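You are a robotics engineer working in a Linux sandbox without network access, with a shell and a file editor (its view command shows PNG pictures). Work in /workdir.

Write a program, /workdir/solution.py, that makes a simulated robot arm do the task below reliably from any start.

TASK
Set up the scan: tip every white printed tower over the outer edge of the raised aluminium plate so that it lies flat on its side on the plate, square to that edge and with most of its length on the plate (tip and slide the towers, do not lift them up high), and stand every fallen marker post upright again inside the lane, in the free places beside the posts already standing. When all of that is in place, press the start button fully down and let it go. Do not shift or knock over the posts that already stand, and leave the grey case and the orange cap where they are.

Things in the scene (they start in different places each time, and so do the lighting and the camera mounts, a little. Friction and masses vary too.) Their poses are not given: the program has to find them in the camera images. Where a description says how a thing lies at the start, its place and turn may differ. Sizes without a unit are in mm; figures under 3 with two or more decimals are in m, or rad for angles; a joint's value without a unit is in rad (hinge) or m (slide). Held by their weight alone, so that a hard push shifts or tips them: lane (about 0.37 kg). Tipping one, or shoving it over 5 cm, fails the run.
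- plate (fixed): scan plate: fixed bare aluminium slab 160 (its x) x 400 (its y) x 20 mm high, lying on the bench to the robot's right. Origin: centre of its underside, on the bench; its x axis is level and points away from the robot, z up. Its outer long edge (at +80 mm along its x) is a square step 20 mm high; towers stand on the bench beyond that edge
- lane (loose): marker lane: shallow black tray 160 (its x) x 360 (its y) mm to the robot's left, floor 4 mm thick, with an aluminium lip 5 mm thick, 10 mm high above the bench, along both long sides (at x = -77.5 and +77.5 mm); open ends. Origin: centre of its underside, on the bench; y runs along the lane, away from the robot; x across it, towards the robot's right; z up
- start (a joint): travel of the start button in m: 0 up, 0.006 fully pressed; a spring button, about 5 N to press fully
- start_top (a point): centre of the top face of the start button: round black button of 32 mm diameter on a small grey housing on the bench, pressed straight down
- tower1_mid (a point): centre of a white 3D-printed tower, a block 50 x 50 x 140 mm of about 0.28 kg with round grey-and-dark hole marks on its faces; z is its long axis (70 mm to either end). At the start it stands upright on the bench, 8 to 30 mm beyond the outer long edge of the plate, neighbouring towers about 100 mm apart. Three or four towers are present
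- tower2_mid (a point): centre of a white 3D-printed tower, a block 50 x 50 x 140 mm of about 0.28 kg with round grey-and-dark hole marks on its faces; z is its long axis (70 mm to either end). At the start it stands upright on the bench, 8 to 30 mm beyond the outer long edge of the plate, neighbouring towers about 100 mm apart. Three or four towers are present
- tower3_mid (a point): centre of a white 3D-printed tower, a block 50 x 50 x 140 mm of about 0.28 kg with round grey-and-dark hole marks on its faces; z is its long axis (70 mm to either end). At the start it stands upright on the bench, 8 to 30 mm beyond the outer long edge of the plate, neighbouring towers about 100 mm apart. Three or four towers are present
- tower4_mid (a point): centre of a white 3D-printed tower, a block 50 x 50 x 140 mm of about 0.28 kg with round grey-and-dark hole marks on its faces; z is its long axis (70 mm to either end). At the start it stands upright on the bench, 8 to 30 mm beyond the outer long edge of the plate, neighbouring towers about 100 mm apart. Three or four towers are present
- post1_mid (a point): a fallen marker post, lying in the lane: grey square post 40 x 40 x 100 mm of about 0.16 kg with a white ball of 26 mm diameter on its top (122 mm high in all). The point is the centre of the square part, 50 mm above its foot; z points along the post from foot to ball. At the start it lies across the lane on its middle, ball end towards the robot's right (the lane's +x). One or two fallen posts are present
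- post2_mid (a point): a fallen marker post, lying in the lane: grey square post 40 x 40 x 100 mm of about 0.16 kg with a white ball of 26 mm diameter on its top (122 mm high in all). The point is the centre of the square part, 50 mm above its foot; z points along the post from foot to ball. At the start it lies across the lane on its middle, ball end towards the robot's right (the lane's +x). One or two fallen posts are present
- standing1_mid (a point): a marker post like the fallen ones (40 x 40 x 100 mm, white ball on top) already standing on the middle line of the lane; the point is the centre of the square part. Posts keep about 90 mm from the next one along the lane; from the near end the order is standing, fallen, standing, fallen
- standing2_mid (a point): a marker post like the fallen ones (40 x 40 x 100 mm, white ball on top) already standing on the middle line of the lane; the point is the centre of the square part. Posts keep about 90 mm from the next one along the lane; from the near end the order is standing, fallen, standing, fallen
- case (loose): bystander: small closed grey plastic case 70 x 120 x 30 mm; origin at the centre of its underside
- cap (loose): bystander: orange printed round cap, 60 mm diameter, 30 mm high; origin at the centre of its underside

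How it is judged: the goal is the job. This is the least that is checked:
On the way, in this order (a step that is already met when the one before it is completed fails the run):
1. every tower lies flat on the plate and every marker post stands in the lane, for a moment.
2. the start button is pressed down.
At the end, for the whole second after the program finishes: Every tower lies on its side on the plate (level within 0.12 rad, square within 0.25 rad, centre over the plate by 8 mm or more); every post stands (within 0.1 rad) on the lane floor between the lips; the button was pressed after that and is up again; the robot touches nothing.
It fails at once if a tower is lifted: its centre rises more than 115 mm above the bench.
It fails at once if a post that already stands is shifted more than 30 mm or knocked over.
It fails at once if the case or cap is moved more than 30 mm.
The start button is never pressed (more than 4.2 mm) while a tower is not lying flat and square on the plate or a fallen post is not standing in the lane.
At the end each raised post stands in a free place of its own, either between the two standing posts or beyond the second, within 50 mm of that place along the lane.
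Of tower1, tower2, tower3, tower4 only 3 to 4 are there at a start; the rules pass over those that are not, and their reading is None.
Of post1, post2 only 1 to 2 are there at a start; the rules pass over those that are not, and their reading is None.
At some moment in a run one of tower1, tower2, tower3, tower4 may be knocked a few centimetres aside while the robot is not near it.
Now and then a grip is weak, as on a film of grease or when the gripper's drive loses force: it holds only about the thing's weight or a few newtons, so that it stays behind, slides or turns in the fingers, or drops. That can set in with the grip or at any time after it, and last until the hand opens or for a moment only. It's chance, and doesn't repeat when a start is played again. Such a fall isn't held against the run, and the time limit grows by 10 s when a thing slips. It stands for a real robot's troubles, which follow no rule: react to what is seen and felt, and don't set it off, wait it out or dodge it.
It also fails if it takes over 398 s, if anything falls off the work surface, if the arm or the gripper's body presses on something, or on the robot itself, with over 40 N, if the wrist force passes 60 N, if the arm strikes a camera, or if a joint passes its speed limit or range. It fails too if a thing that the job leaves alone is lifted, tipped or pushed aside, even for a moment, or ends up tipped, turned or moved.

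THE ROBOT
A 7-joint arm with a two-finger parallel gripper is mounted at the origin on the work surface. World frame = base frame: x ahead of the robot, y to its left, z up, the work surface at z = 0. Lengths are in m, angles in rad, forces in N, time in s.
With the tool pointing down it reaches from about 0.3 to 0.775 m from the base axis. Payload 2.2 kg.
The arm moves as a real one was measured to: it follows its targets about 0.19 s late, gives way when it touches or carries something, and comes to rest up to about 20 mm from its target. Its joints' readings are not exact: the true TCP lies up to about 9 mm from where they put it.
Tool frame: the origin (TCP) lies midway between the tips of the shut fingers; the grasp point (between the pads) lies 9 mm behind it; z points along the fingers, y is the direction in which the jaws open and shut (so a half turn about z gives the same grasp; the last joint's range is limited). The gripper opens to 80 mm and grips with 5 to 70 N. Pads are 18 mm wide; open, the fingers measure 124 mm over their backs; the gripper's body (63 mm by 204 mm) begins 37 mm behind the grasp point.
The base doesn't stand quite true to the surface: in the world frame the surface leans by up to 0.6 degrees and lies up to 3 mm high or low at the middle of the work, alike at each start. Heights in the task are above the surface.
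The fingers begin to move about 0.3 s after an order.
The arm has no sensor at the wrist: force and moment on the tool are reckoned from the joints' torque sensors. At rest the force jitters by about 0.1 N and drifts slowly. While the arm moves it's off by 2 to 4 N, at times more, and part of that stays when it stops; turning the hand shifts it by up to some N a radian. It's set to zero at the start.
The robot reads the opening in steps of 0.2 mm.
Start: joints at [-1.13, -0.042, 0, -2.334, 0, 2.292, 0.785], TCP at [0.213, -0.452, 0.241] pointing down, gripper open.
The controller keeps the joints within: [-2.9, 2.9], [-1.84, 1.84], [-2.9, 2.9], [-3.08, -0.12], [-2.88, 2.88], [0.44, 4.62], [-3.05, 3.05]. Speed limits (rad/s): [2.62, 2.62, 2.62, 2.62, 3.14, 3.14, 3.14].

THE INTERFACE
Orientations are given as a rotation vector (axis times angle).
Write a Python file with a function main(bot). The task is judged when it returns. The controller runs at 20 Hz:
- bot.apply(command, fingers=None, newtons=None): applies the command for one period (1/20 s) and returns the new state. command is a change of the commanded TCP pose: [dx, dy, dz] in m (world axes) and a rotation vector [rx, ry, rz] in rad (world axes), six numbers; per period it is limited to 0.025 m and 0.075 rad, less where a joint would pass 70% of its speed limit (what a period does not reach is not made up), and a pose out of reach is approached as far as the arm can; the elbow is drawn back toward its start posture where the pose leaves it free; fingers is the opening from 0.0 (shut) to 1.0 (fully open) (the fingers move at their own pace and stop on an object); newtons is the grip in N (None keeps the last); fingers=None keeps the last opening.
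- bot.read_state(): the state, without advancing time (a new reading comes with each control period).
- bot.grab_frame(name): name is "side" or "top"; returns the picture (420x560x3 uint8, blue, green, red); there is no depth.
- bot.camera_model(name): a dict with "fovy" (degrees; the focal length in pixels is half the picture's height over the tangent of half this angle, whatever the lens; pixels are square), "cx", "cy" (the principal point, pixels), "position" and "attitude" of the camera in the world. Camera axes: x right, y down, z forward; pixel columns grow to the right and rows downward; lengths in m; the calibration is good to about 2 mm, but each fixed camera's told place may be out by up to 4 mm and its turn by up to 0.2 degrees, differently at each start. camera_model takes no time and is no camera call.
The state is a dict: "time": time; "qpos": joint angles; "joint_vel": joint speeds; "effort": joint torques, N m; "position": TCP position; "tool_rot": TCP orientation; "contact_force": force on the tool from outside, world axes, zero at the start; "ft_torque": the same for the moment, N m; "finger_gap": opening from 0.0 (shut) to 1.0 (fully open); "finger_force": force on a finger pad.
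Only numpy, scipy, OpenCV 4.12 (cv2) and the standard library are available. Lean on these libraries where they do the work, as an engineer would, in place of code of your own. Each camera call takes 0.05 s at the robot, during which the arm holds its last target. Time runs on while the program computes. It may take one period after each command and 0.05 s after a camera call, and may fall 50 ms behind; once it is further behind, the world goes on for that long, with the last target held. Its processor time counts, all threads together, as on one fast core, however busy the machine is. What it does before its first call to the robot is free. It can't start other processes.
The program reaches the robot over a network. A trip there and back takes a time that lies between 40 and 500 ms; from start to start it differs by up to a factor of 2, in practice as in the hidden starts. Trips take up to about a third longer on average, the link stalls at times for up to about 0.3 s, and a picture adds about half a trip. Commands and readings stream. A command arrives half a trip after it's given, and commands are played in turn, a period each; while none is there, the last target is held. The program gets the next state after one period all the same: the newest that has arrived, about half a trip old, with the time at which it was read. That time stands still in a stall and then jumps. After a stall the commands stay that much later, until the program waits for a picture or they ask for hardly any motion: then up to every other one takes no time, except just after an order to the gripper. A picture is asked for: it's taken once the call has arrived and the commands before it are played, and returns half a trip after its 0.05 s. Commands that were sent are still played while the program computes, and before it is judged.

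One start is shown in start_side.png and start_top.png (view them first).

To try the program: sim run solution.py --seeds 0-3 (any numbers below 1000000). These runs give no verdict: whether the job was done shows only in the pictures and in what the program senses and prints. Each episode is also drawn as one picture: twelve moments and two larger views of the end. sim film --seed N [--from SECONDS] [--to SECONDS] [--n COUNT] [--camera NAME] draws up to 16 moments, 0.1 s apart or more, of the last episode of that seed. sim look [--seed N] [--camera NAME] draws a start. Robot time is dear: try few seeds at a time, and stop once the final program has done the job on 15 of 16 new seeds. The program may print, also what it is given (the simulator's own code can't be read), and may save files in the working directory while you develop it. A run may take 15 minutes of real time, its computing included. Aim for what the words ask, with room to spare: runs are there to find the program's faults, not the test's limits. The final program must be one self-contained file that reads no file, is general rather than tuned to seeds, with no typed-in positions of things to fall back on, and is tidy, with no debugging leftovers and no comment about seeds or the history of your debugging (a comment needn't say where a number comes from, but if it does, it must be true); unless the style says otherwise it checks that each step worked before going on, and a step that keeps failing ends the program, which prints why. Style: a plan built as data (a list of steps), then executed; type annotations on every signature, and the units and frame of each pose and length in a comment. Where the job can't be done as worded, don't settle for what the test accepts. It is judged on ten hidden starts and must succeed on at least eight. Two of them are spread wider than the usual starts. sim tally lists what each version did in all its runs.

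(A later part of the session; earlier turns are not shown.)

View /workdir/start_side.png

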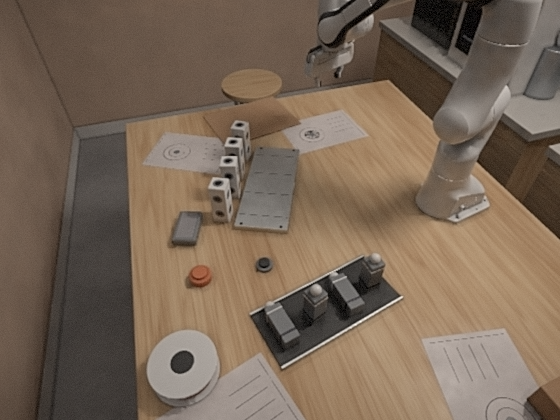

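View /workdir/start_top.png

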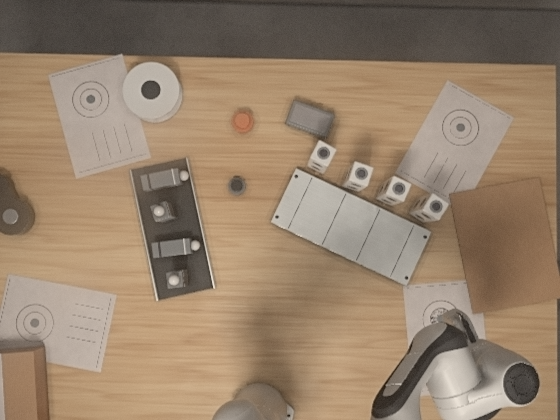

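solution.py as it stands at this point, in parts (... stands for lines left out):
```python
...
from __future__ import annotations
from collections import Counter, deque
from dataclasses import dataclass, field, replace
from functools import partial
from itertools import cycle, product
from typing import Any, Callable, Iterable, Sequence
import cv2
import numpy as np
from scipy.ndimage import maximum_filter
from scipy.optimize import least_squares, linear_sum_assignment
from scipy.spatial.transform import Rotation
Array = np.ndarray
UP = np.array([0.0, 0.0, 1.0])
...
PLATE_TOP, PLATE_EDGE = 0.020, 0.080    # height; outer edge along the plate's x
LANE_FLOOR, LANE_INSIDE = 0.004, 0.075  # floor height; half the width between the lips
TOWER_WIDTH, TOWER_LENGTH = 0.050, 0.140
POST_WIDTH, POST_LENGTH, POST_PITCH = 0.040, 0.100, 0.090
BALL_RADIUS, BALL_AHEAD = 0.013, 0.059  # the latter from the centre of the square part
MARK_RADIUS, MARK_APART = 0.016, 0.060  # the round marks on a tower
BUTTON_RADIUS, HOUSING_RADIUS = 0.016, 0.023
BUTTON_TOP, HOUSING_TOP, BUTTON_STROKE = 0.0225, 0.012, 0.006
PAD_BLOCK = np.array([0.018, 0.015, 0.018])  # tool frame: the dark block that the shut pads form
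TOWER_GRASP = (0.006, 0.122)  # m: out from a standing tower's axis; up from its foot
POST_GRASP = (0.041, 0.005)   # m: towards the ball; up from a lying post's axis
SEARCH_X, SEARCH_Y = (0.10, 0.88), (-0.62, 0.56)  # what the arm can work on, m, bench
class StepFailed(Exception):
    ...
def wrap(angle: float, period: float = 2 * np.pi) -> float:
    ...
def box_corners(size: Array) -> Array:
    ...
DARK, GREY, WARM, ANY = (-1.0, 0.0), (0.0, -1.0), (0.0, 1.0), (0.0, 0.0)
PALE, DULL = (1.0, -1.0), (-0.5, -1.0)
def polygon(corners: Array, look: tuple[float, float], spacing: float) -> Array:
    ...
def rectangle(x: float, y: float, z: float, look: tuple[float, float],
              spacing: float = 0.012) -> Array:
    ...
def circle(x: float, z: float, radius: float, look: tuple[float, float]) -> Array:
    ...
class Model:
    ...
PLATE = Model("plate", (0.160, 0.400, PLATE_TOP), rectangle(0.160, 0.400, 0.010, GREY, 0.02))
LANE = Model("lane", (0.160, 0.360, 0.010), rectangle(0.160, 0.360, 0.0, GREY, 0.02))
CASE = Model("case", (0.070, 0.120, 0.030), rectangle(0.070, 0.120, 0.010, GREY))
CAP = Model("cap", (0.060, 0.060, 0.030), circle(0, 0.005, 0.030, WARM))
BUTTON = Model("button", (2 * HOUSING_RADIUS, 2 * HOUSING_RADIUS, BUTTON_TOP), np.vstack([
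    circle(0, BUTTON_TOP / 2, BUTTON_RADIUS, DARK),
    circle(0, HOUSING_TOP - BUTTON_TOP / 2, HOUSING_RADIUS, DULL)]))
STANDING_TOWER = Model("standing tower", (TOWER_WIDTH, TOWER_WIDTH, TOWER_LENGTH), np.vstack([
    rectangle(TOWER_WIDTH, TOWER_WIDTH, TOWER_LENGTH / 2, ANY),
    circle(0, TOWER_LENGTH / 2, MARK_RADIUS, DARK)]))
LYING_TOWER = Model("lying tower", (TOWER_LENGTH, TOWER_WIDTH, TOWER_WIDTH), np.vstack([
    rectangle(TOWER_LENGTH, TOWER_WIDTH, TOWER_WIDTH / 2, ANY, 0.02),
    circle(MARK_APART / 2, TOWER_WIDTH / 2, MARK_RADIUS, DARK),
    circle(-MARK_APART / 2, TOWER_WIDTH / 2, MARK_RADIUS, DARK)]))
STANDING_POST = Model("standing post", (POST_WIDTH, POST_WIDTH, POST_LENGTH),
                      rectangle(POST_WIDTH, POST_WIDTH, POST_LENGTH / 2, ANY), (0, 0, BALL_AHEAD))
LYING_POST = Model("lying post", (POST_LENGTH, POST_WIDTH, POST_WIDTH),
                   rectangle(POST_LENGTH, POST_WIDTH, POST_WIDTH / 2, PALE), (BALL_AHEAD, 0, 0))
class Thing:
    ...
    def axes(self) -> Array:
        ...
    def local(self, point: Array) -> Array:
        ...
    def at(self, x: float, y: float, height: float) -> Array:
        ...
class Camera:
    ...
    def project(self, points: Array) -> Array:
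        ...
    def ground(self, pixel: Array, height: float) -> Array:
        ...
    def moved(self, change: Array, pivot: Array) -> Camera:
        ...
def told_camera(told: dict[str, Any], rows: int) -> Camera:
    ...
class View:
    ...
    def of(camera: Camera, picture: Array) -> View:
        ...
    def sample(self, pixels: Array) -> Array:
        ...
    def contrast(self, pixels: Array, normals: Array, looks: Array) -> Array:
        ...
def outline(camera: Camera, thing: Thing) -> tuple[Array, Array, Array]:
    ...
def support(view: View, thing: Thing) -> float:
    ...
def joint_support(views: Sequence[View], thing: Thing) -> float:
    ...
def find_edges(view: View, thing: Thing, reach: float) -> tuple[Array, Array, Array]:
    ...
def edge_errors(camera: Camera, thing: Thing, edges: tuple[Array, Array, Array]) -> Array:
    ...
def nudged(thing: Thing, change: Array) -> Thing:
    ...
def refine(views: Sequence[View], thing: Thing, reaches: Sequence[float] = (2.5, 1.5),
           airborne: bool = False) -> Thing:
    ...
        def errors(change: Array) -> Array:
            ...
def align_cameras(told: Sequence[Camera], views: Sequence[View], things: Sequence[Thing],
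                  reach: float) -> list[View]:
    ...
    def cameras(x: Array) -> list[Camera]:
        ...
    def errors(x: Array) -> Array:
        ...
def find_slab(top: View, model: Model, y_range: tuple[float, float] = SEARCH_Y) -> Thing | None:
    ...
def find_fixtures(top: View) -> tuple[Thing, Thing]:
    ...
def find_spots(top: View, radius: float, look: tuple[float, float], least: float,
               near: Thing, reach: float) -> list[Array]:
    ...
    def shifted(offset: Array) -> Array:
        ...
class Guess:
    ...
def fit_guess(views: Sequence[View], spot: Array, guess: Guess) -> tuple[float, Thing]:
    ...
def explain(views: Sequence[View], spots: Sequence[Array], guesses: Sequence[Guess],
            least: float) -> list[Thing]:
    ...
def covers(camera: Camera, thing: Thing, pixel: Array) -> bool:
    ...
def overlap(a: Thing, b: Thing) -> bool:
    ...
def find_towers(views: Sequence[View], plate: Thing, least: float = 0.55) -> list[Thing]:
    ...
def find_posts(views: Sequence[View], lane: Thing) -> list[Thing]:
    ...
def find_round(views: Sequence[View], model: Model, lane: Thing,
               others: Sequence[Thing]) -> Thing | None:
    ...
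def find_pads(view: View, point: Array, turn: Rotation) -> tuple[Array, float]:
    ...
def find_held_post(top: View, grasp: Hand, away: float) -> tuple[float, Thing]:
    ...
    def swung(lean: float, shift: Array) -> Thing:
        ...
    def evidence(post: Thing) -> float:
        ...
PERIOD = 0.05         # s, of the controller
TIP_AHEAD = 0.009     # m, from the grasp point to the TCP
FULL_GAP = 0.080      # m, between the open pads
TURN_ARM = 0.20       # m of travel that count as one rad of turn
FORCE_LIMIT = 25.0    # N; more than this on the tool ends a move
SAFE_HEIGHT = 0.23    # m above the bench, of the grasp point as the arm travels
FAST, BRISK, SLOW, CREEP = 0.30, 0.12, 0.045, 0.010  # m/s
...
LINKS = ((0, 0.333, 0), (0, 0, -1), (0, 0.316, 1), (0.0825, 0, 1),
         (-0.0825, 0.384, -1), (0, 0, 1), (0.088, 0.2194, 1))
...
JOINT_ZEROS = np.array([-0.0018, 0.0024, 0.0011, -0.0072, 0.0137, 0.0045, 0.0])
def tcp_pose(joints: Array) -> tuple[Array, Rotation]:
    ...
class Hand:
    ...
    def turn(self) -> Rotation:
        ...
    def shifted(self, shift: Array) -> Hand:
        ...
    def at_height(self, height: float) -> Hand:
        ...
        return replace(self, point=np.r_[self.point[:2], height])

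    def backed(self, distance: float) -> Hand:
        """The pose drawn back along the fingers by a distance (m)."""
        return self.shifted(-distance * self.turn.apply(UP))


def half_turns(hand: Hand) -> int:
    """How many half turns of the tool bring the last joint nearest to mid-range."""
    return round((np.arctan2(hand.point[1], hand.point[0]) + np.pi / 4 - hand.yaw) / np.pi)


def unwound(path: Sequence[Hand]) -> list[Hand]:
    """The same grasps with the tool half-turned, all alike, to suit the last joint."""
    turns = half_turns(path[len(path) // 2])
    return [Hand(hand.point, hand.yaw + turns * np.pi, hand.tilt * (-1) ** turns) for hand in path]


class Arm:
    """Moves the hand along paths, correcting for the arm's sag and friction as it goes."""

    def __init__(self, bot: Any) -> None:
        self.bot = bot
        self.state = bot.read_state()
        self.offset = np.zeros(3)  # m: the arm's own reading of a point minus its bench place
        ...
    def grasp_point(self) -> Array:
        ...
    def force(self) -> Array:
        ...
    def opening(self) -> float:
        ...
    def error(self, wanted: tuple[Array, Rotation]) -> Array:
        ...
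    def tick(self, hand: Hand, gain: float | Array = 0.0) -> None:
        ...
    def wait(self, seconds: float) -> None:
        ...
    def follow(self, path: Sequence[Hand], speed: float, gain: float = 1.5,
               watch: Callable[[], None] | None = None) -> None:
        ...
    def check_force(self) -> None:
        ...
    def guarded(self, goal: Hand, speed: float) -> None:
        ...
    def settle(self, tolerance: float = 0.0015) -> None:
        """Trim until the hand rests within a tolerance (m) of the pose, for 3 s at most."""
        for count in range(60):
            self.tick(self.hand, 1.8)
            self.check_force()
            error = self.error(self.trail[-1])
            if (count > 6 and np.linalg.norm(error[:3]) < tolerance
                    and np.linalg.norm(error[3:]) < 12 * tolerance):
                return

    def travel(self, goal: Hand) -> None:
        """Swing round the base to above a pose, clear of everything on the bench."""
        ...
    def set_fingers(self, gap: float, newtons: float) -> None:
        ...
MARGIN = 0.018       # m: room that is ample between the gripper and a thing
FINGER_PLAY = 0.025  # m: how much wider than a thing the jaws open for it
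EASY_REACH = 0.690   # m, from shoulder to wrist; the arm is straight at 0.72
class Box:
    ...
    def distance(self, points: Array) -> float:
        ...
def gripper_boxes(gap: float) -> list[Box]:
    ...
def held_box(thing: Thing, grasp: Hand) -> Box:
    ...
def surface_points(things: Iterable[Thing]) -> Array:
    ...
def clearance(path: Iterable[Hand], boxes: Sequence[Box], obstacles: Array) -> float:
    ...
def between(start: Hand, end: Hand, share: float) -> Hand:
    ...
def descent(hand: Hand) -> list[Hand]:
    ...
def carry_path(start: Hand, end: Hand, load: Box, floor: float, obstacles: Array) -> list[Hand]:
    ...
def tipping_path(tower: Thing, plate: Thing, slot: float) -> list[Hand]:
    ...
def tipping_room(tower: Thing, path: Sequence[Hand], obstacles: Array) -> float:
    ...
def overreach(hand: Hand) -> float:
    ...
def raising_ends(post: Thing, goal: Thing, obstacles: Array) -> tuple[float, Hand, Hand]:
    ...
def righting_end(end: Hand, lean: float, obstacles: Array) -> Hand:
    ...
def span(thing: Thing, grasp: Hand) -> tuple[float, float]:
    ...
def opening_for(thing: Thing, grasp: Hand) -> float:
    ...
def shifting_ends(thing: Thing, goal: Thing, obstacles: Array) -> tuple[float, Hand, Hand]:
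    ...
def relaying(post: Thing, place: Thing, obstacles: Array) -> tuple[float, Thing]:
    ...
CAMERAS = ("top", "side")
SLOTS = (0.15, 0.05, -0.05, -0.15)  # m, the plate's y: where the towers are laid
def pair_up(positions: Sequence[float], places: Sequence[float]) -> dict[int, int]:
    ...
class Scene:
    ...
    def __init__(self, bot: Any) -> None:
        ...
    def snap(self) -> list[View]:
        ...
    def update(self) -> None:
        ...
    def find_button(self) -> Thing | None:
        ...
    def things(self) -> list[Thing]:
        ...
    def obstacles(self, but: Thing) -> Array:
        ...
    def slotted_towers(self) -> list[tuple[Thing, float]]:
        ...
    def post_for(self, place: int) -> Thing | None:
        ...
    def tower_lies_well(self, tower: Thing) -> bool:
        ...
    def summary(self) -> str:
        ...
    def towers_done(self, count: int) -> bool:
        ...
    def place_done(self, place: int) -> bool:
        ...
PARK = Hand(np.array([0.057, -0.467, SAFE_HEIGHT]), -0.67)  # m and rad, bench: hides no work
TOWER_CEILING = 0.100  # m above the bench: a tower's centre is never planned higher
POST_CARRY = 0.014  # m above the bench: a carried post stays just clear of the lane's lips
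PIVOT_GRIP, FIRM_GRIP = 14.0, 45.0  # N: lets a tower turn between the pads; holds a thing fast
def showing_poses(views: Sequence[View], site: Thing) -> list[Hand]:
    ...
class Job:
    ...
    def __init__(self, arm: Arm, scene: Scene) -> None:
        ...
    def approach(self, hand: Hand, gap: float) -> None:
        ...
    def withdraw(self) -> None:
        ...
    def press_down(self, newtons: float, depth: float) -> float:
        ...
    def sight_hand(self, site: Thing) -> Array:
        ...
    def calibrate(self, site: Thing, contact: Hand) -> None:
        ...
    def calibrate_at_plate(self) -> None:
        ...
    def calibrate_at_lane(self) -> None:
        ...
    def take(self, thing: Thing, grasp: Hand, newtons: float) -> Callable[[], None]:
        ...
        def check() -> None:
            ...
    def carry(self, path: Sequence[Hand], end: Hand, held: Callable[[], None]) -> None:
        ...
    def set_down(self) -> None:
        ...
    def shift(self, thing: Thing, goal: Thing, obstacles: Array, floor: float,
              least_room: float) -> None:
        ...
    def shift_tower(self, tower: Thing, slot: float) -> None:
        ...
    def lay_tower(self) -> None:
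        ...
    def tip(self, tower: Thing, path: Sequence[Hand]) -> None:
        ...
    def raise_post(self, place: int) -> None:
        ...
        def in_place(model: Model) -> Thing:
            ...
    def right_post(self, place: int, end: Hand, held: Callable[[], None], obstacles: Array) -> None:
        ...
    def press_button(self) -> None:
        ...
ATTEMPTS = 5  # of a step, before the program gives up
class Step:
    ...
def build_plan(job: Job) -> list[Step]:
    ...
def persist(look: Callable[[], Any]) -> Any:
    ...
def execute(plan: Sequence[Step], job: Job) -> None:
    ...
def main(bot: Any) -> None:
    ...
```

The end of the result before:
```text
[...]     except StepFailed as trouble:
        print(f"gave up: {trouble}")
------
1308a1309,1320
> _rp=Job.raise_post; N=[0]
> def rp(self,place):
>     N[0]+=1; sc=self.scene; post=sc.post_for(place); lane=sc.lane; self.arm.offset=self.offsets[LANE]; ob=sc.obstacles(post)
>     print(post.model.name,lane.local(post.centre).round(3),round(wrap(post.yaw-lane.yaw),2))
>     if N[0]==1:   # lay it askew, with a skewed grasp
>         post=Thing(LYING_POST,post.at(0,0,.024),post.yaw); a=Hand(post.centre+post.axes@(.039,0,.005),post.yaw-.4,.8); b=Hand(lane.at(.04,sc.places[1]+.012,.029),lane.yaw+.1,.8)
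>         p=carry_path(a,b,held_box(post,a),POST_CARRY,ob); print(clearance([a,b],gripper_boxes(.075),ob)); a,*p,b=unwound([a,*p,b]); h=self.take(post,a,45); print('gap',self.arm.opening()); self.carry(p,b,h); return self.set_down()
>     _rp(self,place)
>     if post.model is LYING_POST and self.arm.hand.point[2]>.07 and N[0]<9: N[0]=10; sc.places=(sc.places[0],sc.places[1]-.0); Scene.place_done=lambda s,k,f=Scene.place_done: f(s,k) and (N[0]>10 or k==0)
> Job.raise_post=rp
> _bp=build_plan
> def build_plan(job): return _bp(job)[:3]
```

```bash
cd /workdir && cp solution.py sol_v1.py && python3 - <<'E'
s=open('solution.py').read()
old=s[s.index('def half_turns'):s.index('class Arm:')]
new='''def last_joint(hand: Hand) -> float:
    """About the angle (rad) that a pose needs of the last joint, counting whole turns."""
    bearing = np.arctan2(hand.point[1], hand.point[0])
    x, y, _ = hand.turn.inv().apply((np.cos(bearing), np.sin(bearing), -0.7))  # the forearm
    upright = bearing + np.pi / 4 - hand.yaw
    return upright + wrap(np.pi / 4 - np.arctan2(y, x) - upright)


def unwound(path: Sequence[Hand]) -> list[Hand]:
    """The same grasps with the tool half-turned, all alike, to keep the last joint mid-range."""
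    angles = [last_joint(hand) for hand in path]
    turns = round((min(angles) + max(angles)) / 2 / np.pi)
    return [Hand(hand.point, hand.yaw + turns * np.pi, hand.tilt * (-1) ** turns) for hand in path]


'''
s=s.replace(old,new)
s=s.replace('''        """Trim until the hand rests within a tolerance (m) of the pose, for 3 s at most."""
''','''        """Trim until the hand rests within a tolerance (m) of the pose; fail if far off at 3 s."""
''')
s=s.replace('''                    and np.linalg.norm(error[3:]) < 12 * tolerance):
                return
''','''                    and np.linalg.norm(error[3:]) < 12 * tolerance):
                return
        if np.linalg.norm(error[:3]) > 0.010 or np.linalg.norm(error[3:]) > 0.12:
            raise StepFailed("the hand does not get to where it is sent")
''')
open('solution.py','w').write(s)
E
grep -n half_turns solution.py
cat solution.py - > dev2.py <<'E'
_tick=Arm.tick; Q=[]
def tick(self,hand,gain=0.0):
    _tick(self,hand,gain); Q.append((self.state['qpos'][6],last_joint(hand)))
Arm.tick=tick
_rp=Job.raise_post; N=[0]
def rp(self,place):
    N[0]+=1; sc=self.scene; post=sc.post_for(place); lane=sc.lane; self.arm.offset=self.offsets[LANE]; ob=sc.obstacles(post)
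    print(post.model.name,lane.local(post.centre).round(3),round(wrap(post.yaw-lane.yaw),2)); Q.clear()
    if N[0]==1:   # a skewed grasp
        post=Thing(LYING_POST,post.at(0,0,.024),post.yaw); ly=post.yaw+wrap(lane.yaw-post.yaw)
        a=Hand(post.centre+post.axes@(.039,0,.005),post.yaw+.4,.8); b=Hand(lane.at(.045,sc.places[1]+.0,.029),ly+.1,.8)
        p=carry_path(a,b,held_box(post,a),POST_CARRY,ob); print(clearance([a,b],gripper_boxes(.075),ob)); a,*p,b=unwound([a,*p,b]); h=self.take(post,a,45); print('gap',self.arm.opening()); self.carry(p,b,h); self.set_down()
    else: _rp(self,place)
    print('q7',np.min(Q,0).round(2),np.max(Q,0).round(2))
Job.raise_post=rp
_bp=build_plan
def build_plan(job): return _bp(job)[:3]
E
sim run dev2.py --seeds 17
```

```text
seed 17: ran (117.22 s, 8.11 s of it while the program computed)
  peaks (forces smoothed over 0.04 s; joint_speed as a share of its limit): {'wrist_N': 9.61, 'joint_speed': 0.44}
  printed:
      1.6 s: calibrate at the lane
     27.6 s: raise the post of place 2
    lying post [-0.     0.149  0.017] 0.1
    0.013022549227901081
    gap 0.0469744099378882
    q7 [-1.72 -1.65] [0.04 0.01]
     55.8 s: raise the post of place 2
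    lying post [0.009 0.147 0.015] -0.3
    q7 [-0.07 -0.31] [0.06 0.01]
     82.6 s: raise the post of place 2
    lying post [0.011 0.136 0.017] 0.03
    q7 [-1.56 -1.36] [0.06 0.01]
    114.5 s: done: standing tower at 131, 153; standing tower at 125, -47; standing tower at 109, 42; standing tower at 116, -143; standing post at -8, 138
seed 17 drawn, picture: /workdir/pics/film_57_17.png
1 run
```

```bash
cd /workdir && sim run solution.py --seeds 1000-1003
```

```text
seed 1000: ran (237.47 s, 19.85 s of it while the program computed)
  peaks (forces smoothed over 0.04 s; joint_speed as a share of its limit): {'wrist_N': 15.28, 'joint_speed': 0.44}
  printed:
      1.6 s: calibrate at the lane
     28.4 s: raise the post of place 1
     62.7 s: raise the post of place 2
     96.4 s: calibrate at the plate
    117.4 s: lay tower 1
    141.4 s: lay tower 2
    164.9 s: lay tower 3
    188.0 s: lay tower 4
    211.6 s: press the start button
    234.2 s: done: lying tower at 12, 52; lying tower at 12, -47; lying tower at 14, 152; lying tower at 10, -148; standing post at -8, -39; standing post at -8, 137
seed 1001: ran (190.14 s, 7.42 s of it while the program computed)
  peaks (forces smoothed over 0.04 s; joint_speed as a share of its limit): {'wrist_N': 15.41, 'joint_speed': 0.44}
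  printed:
      1.6 s: calibrate at the lane
     26.2 s: raise the post of place 1
     57.8 s: calibrate at the plate
     77.9 s: lay tower 1
    100.0 s: lay tower 2
    120.5 s: lay tower 2
    143.8 s: lay tower 3
    165.8 s: press the start button
    187.4 s: done: lying tower at 14, 149; lying tower at 12, 50; lying tower at 12, -50; standing post at -7, -51
seed 1002: ran (205.09 s, 14.82 s of it while the program computed)
  peaks (forces smoothed over 0.04 s; joint_speed as a share of its limit): {'wrist_N': 15.15, 'joint_speed': 0.44}
  printed:
      1.6 s: calibrate at the lane
     29.8 s: raise the post of place 2
     65.3 s: calibrate at the plate
     86.8 s: lay tower 1
    111.3 s: lay tower 2
    135.0 s: lay tower 2
    157.3 s: lay tower 3
    179.5 s: press the start button
    202.1 s: done: lying tower at 14, -150; lying tower at 12, -49; lying tower at 14, 50; standing post at -11, 140
seed 1003: ran (202.92 s, 13.74 s of it while the program computed)
  peaks (forces smoothed over 0.04 s; joint_speed as a share of its limit): {'wrist_N': 23.03, 'joint_speed': 0.44}
  printed:
      1.6 s: calibrate at the lane
     29.0 s: raise the post of place 1
     63.5 s: raise the post of place 2
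     99.9 s: calibrate at the plate
    122.7 s: lay tower 2
    149.7 s: lay tower 3
    174.6 s: press the start button
    199.7 s: done: lying tower at 12, 150; lying tower at 54, -46; lying tower at 13, -150; standing post at -8, -50; standing post at -9, 129
seed 1000 drawn, picture: /workdir/pics/film_61_1000.png
seed 1001 drawn, picture: /workdir/pics/film_61_1001.png
seed 1002 drawn, picture: /workdir/pics/film_61_1002.png
seed 1003 drawn, picture: /workdir/pics/film_61_1003.png
4 run
```

View /workdir/pics/film_61_1003.png

View /workdir/pics/film_61_1001.png

View /workdir/pics/film_61_1002.png

View /workdir/pics/film_61_1000.png

```bash
cd /workdir && sim tally | tail -12
```

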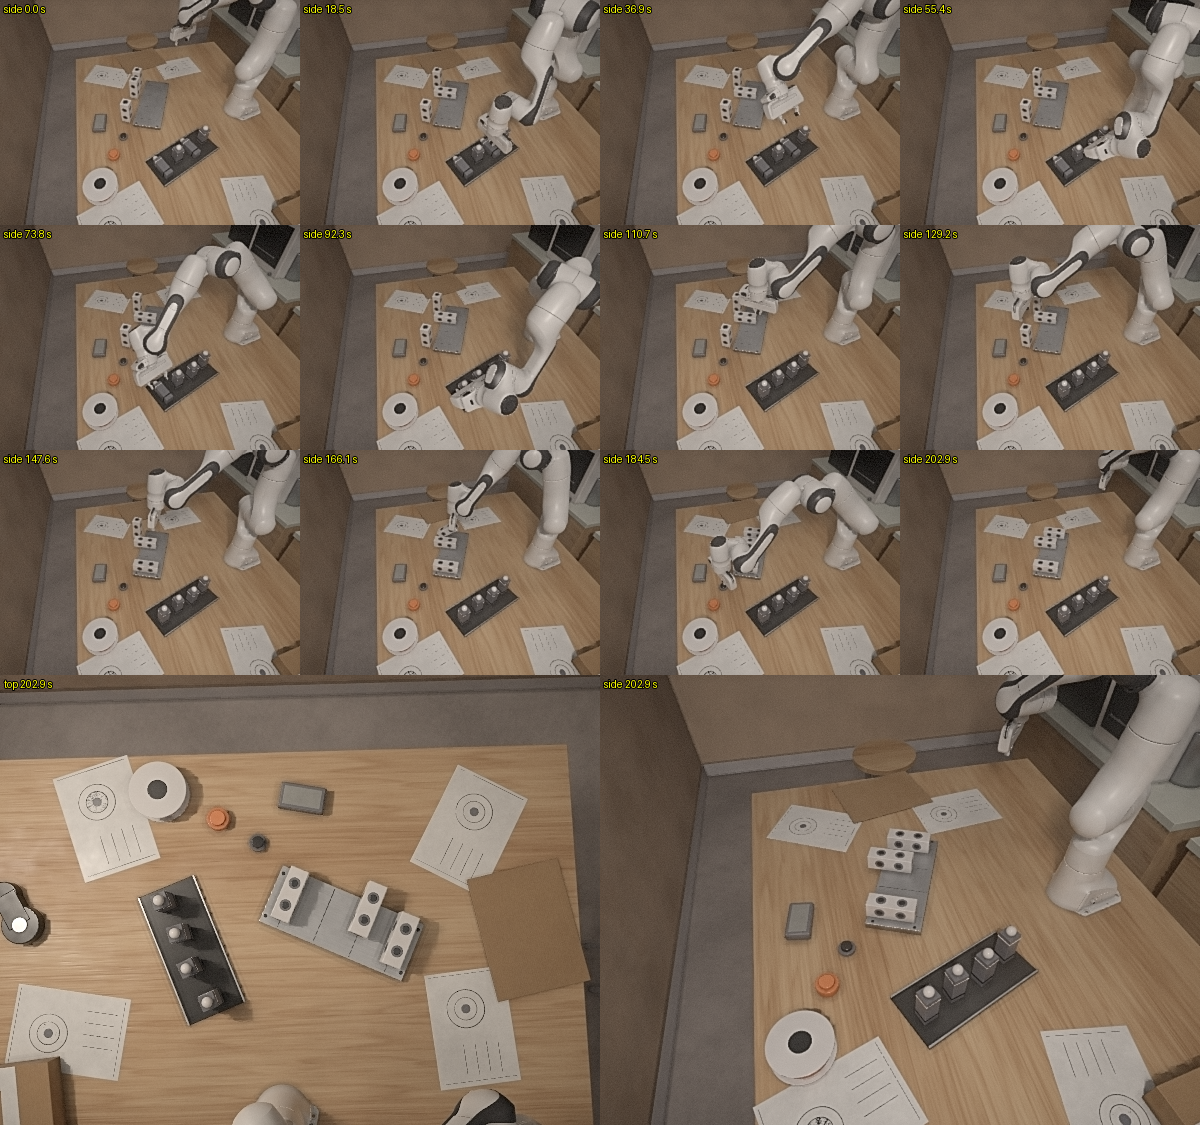

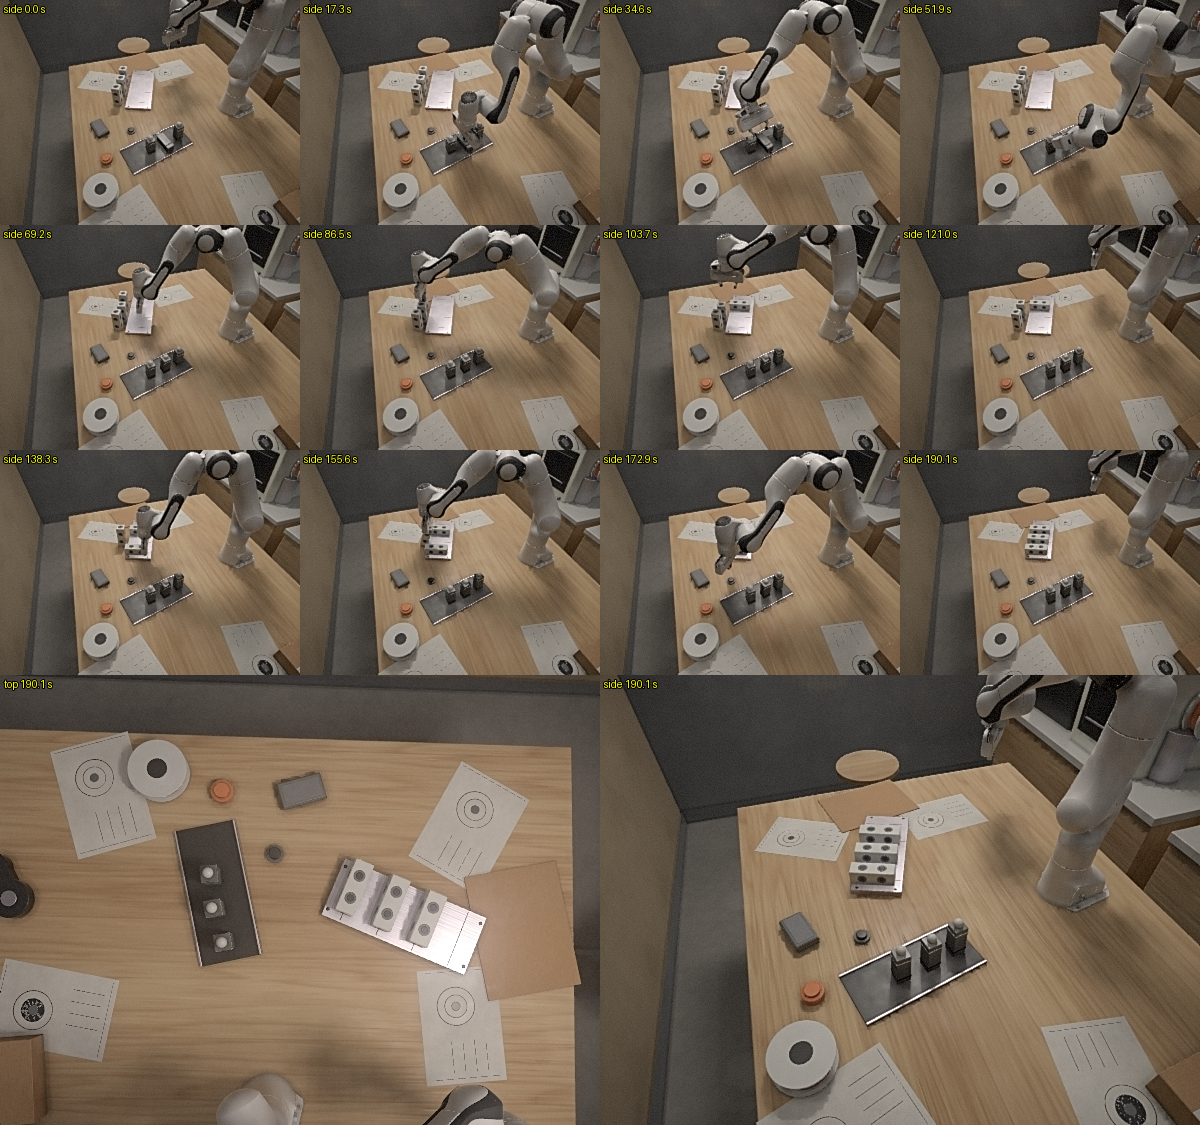

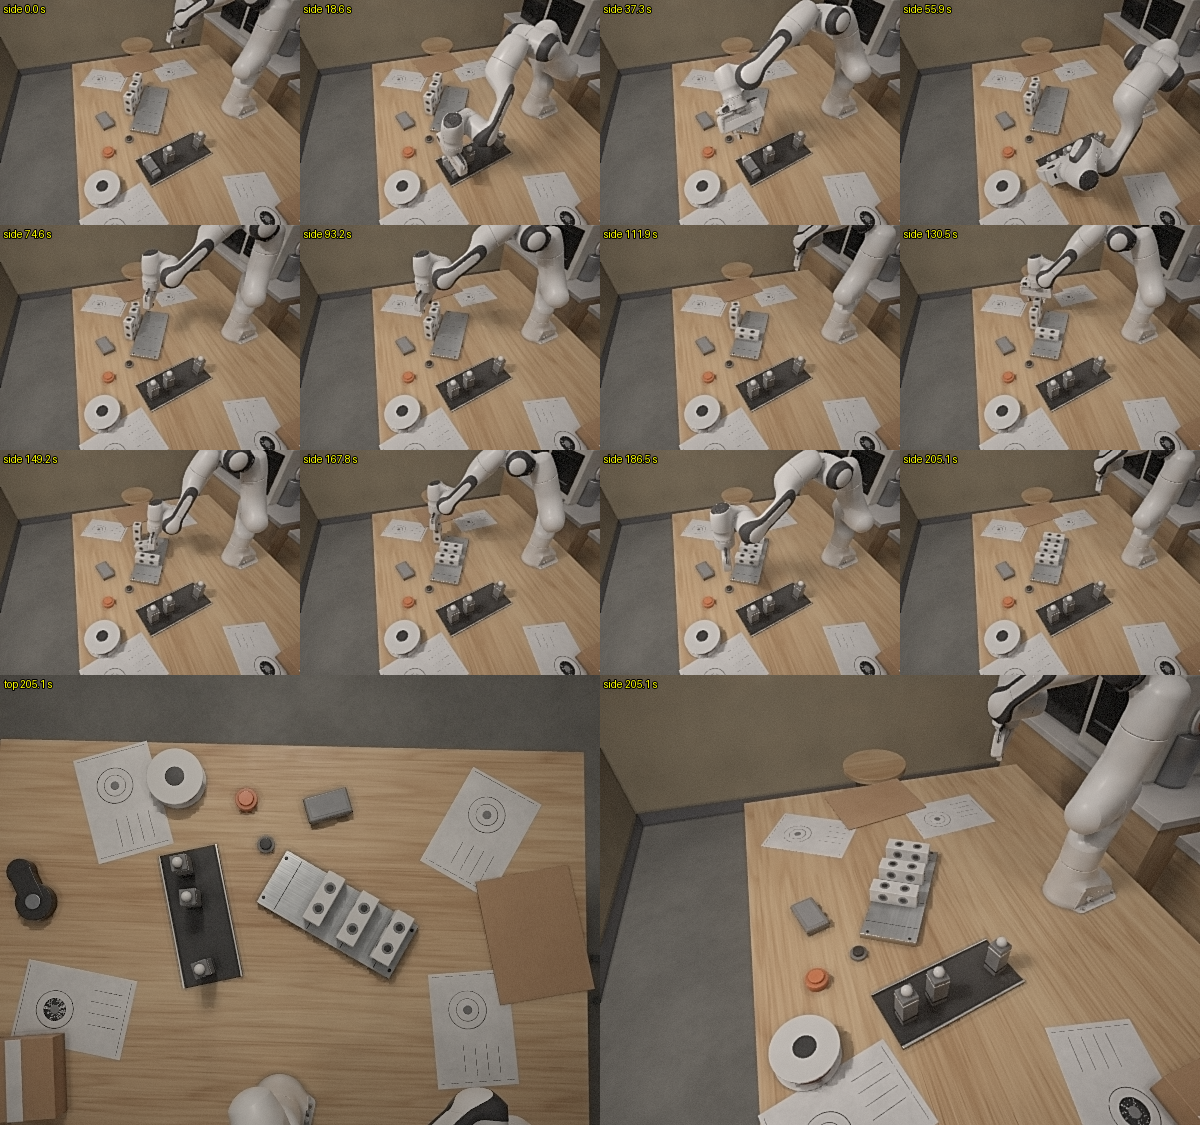

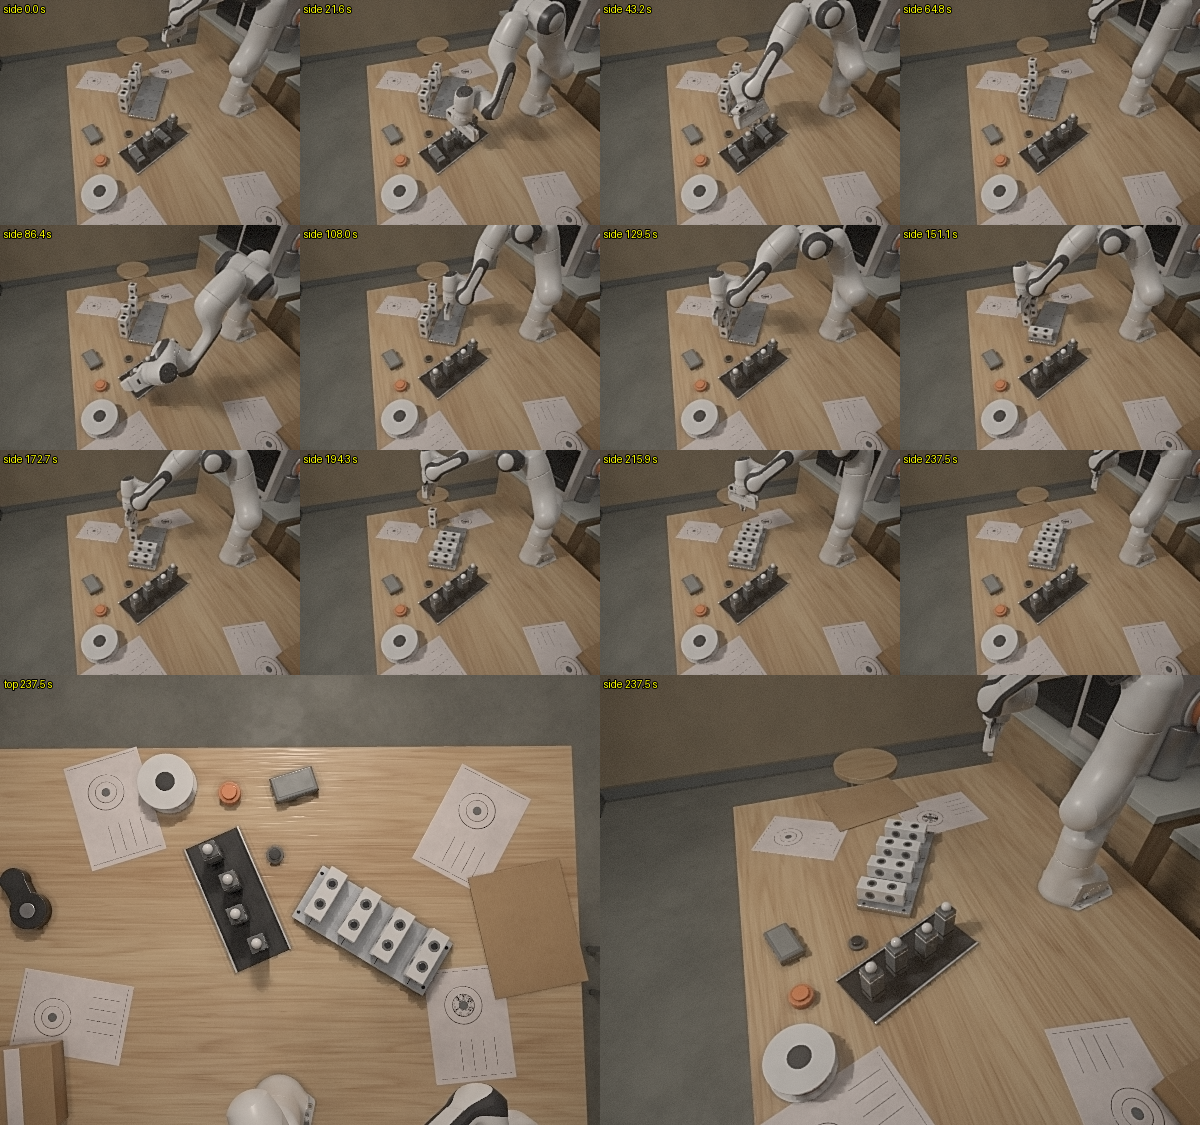

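```text
version 8, dev.py: 4 runs, on seeds 100-103; peak wrist force 24 N, highest fall 0 mm, largest shift of a thing to be left alone 0 mm
version 9, exp3.py: 2 runs, on seeds 2-3; peak wrist force 2 N, highest fall 0 mm, largest shift of a thing to be left alone 0 mm
version 10, dev2.py: 2 runs, on seeds 102-103; peak wrist force 18 N, highest fall 18 mm, largest shift of a thing to be left alone 0 mm
version 11, dev2.py: 1 runs, on seeds 102; peak wrist force 20 N, highest fall 17 mm, largest shift of a thing to be left alone 0 mm
version 12, dev3.py: 1 runs, on seeds 101; peak wrist force 10 N, highest fall 1 mm, largest shift of a thing to be left alone 0 mm
version 13, dev2.py: 1 runs, on seeds 9; peak wrist force 5 N, highest fall 1 mm, largest shift of a thing to be left alone 0 mm
version 14, dev.py: 1 runs, on seeds 291; peak wrist force 20 N, highest fall 0 mm, largest shift of a thing to be left alone 0 mm
version 15, dev2.py: 1 runs, on seeds 0; peak wrist force 9 N, highest fall 0 mm, largest shift of a thing to be left alone 4 mm
version 16, dev.py: 1 runs, on seeds 243; peak wrist force 17 N, highest fall 0 mm, largest shift of a thing to be left alone 0 mm
version 17, dev2.py: 1 runs, on seeds 17; peak wrist force 29 N, highest fall 6 mm, largest shift of a thing to be left alone 120 mm
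version 18, dev2.py: 1 runs, on seeds 17; peak wrist force 10 N, highest fall 0 mm, largest shift of a thing to be left alone 0 mm
version 19, solution.py as it stands: 4 runs, on seeds 1000-1003; peak wrist force 23 N, highest fall 1 mm, largest shift of a thing to be left alone 0 mm
```

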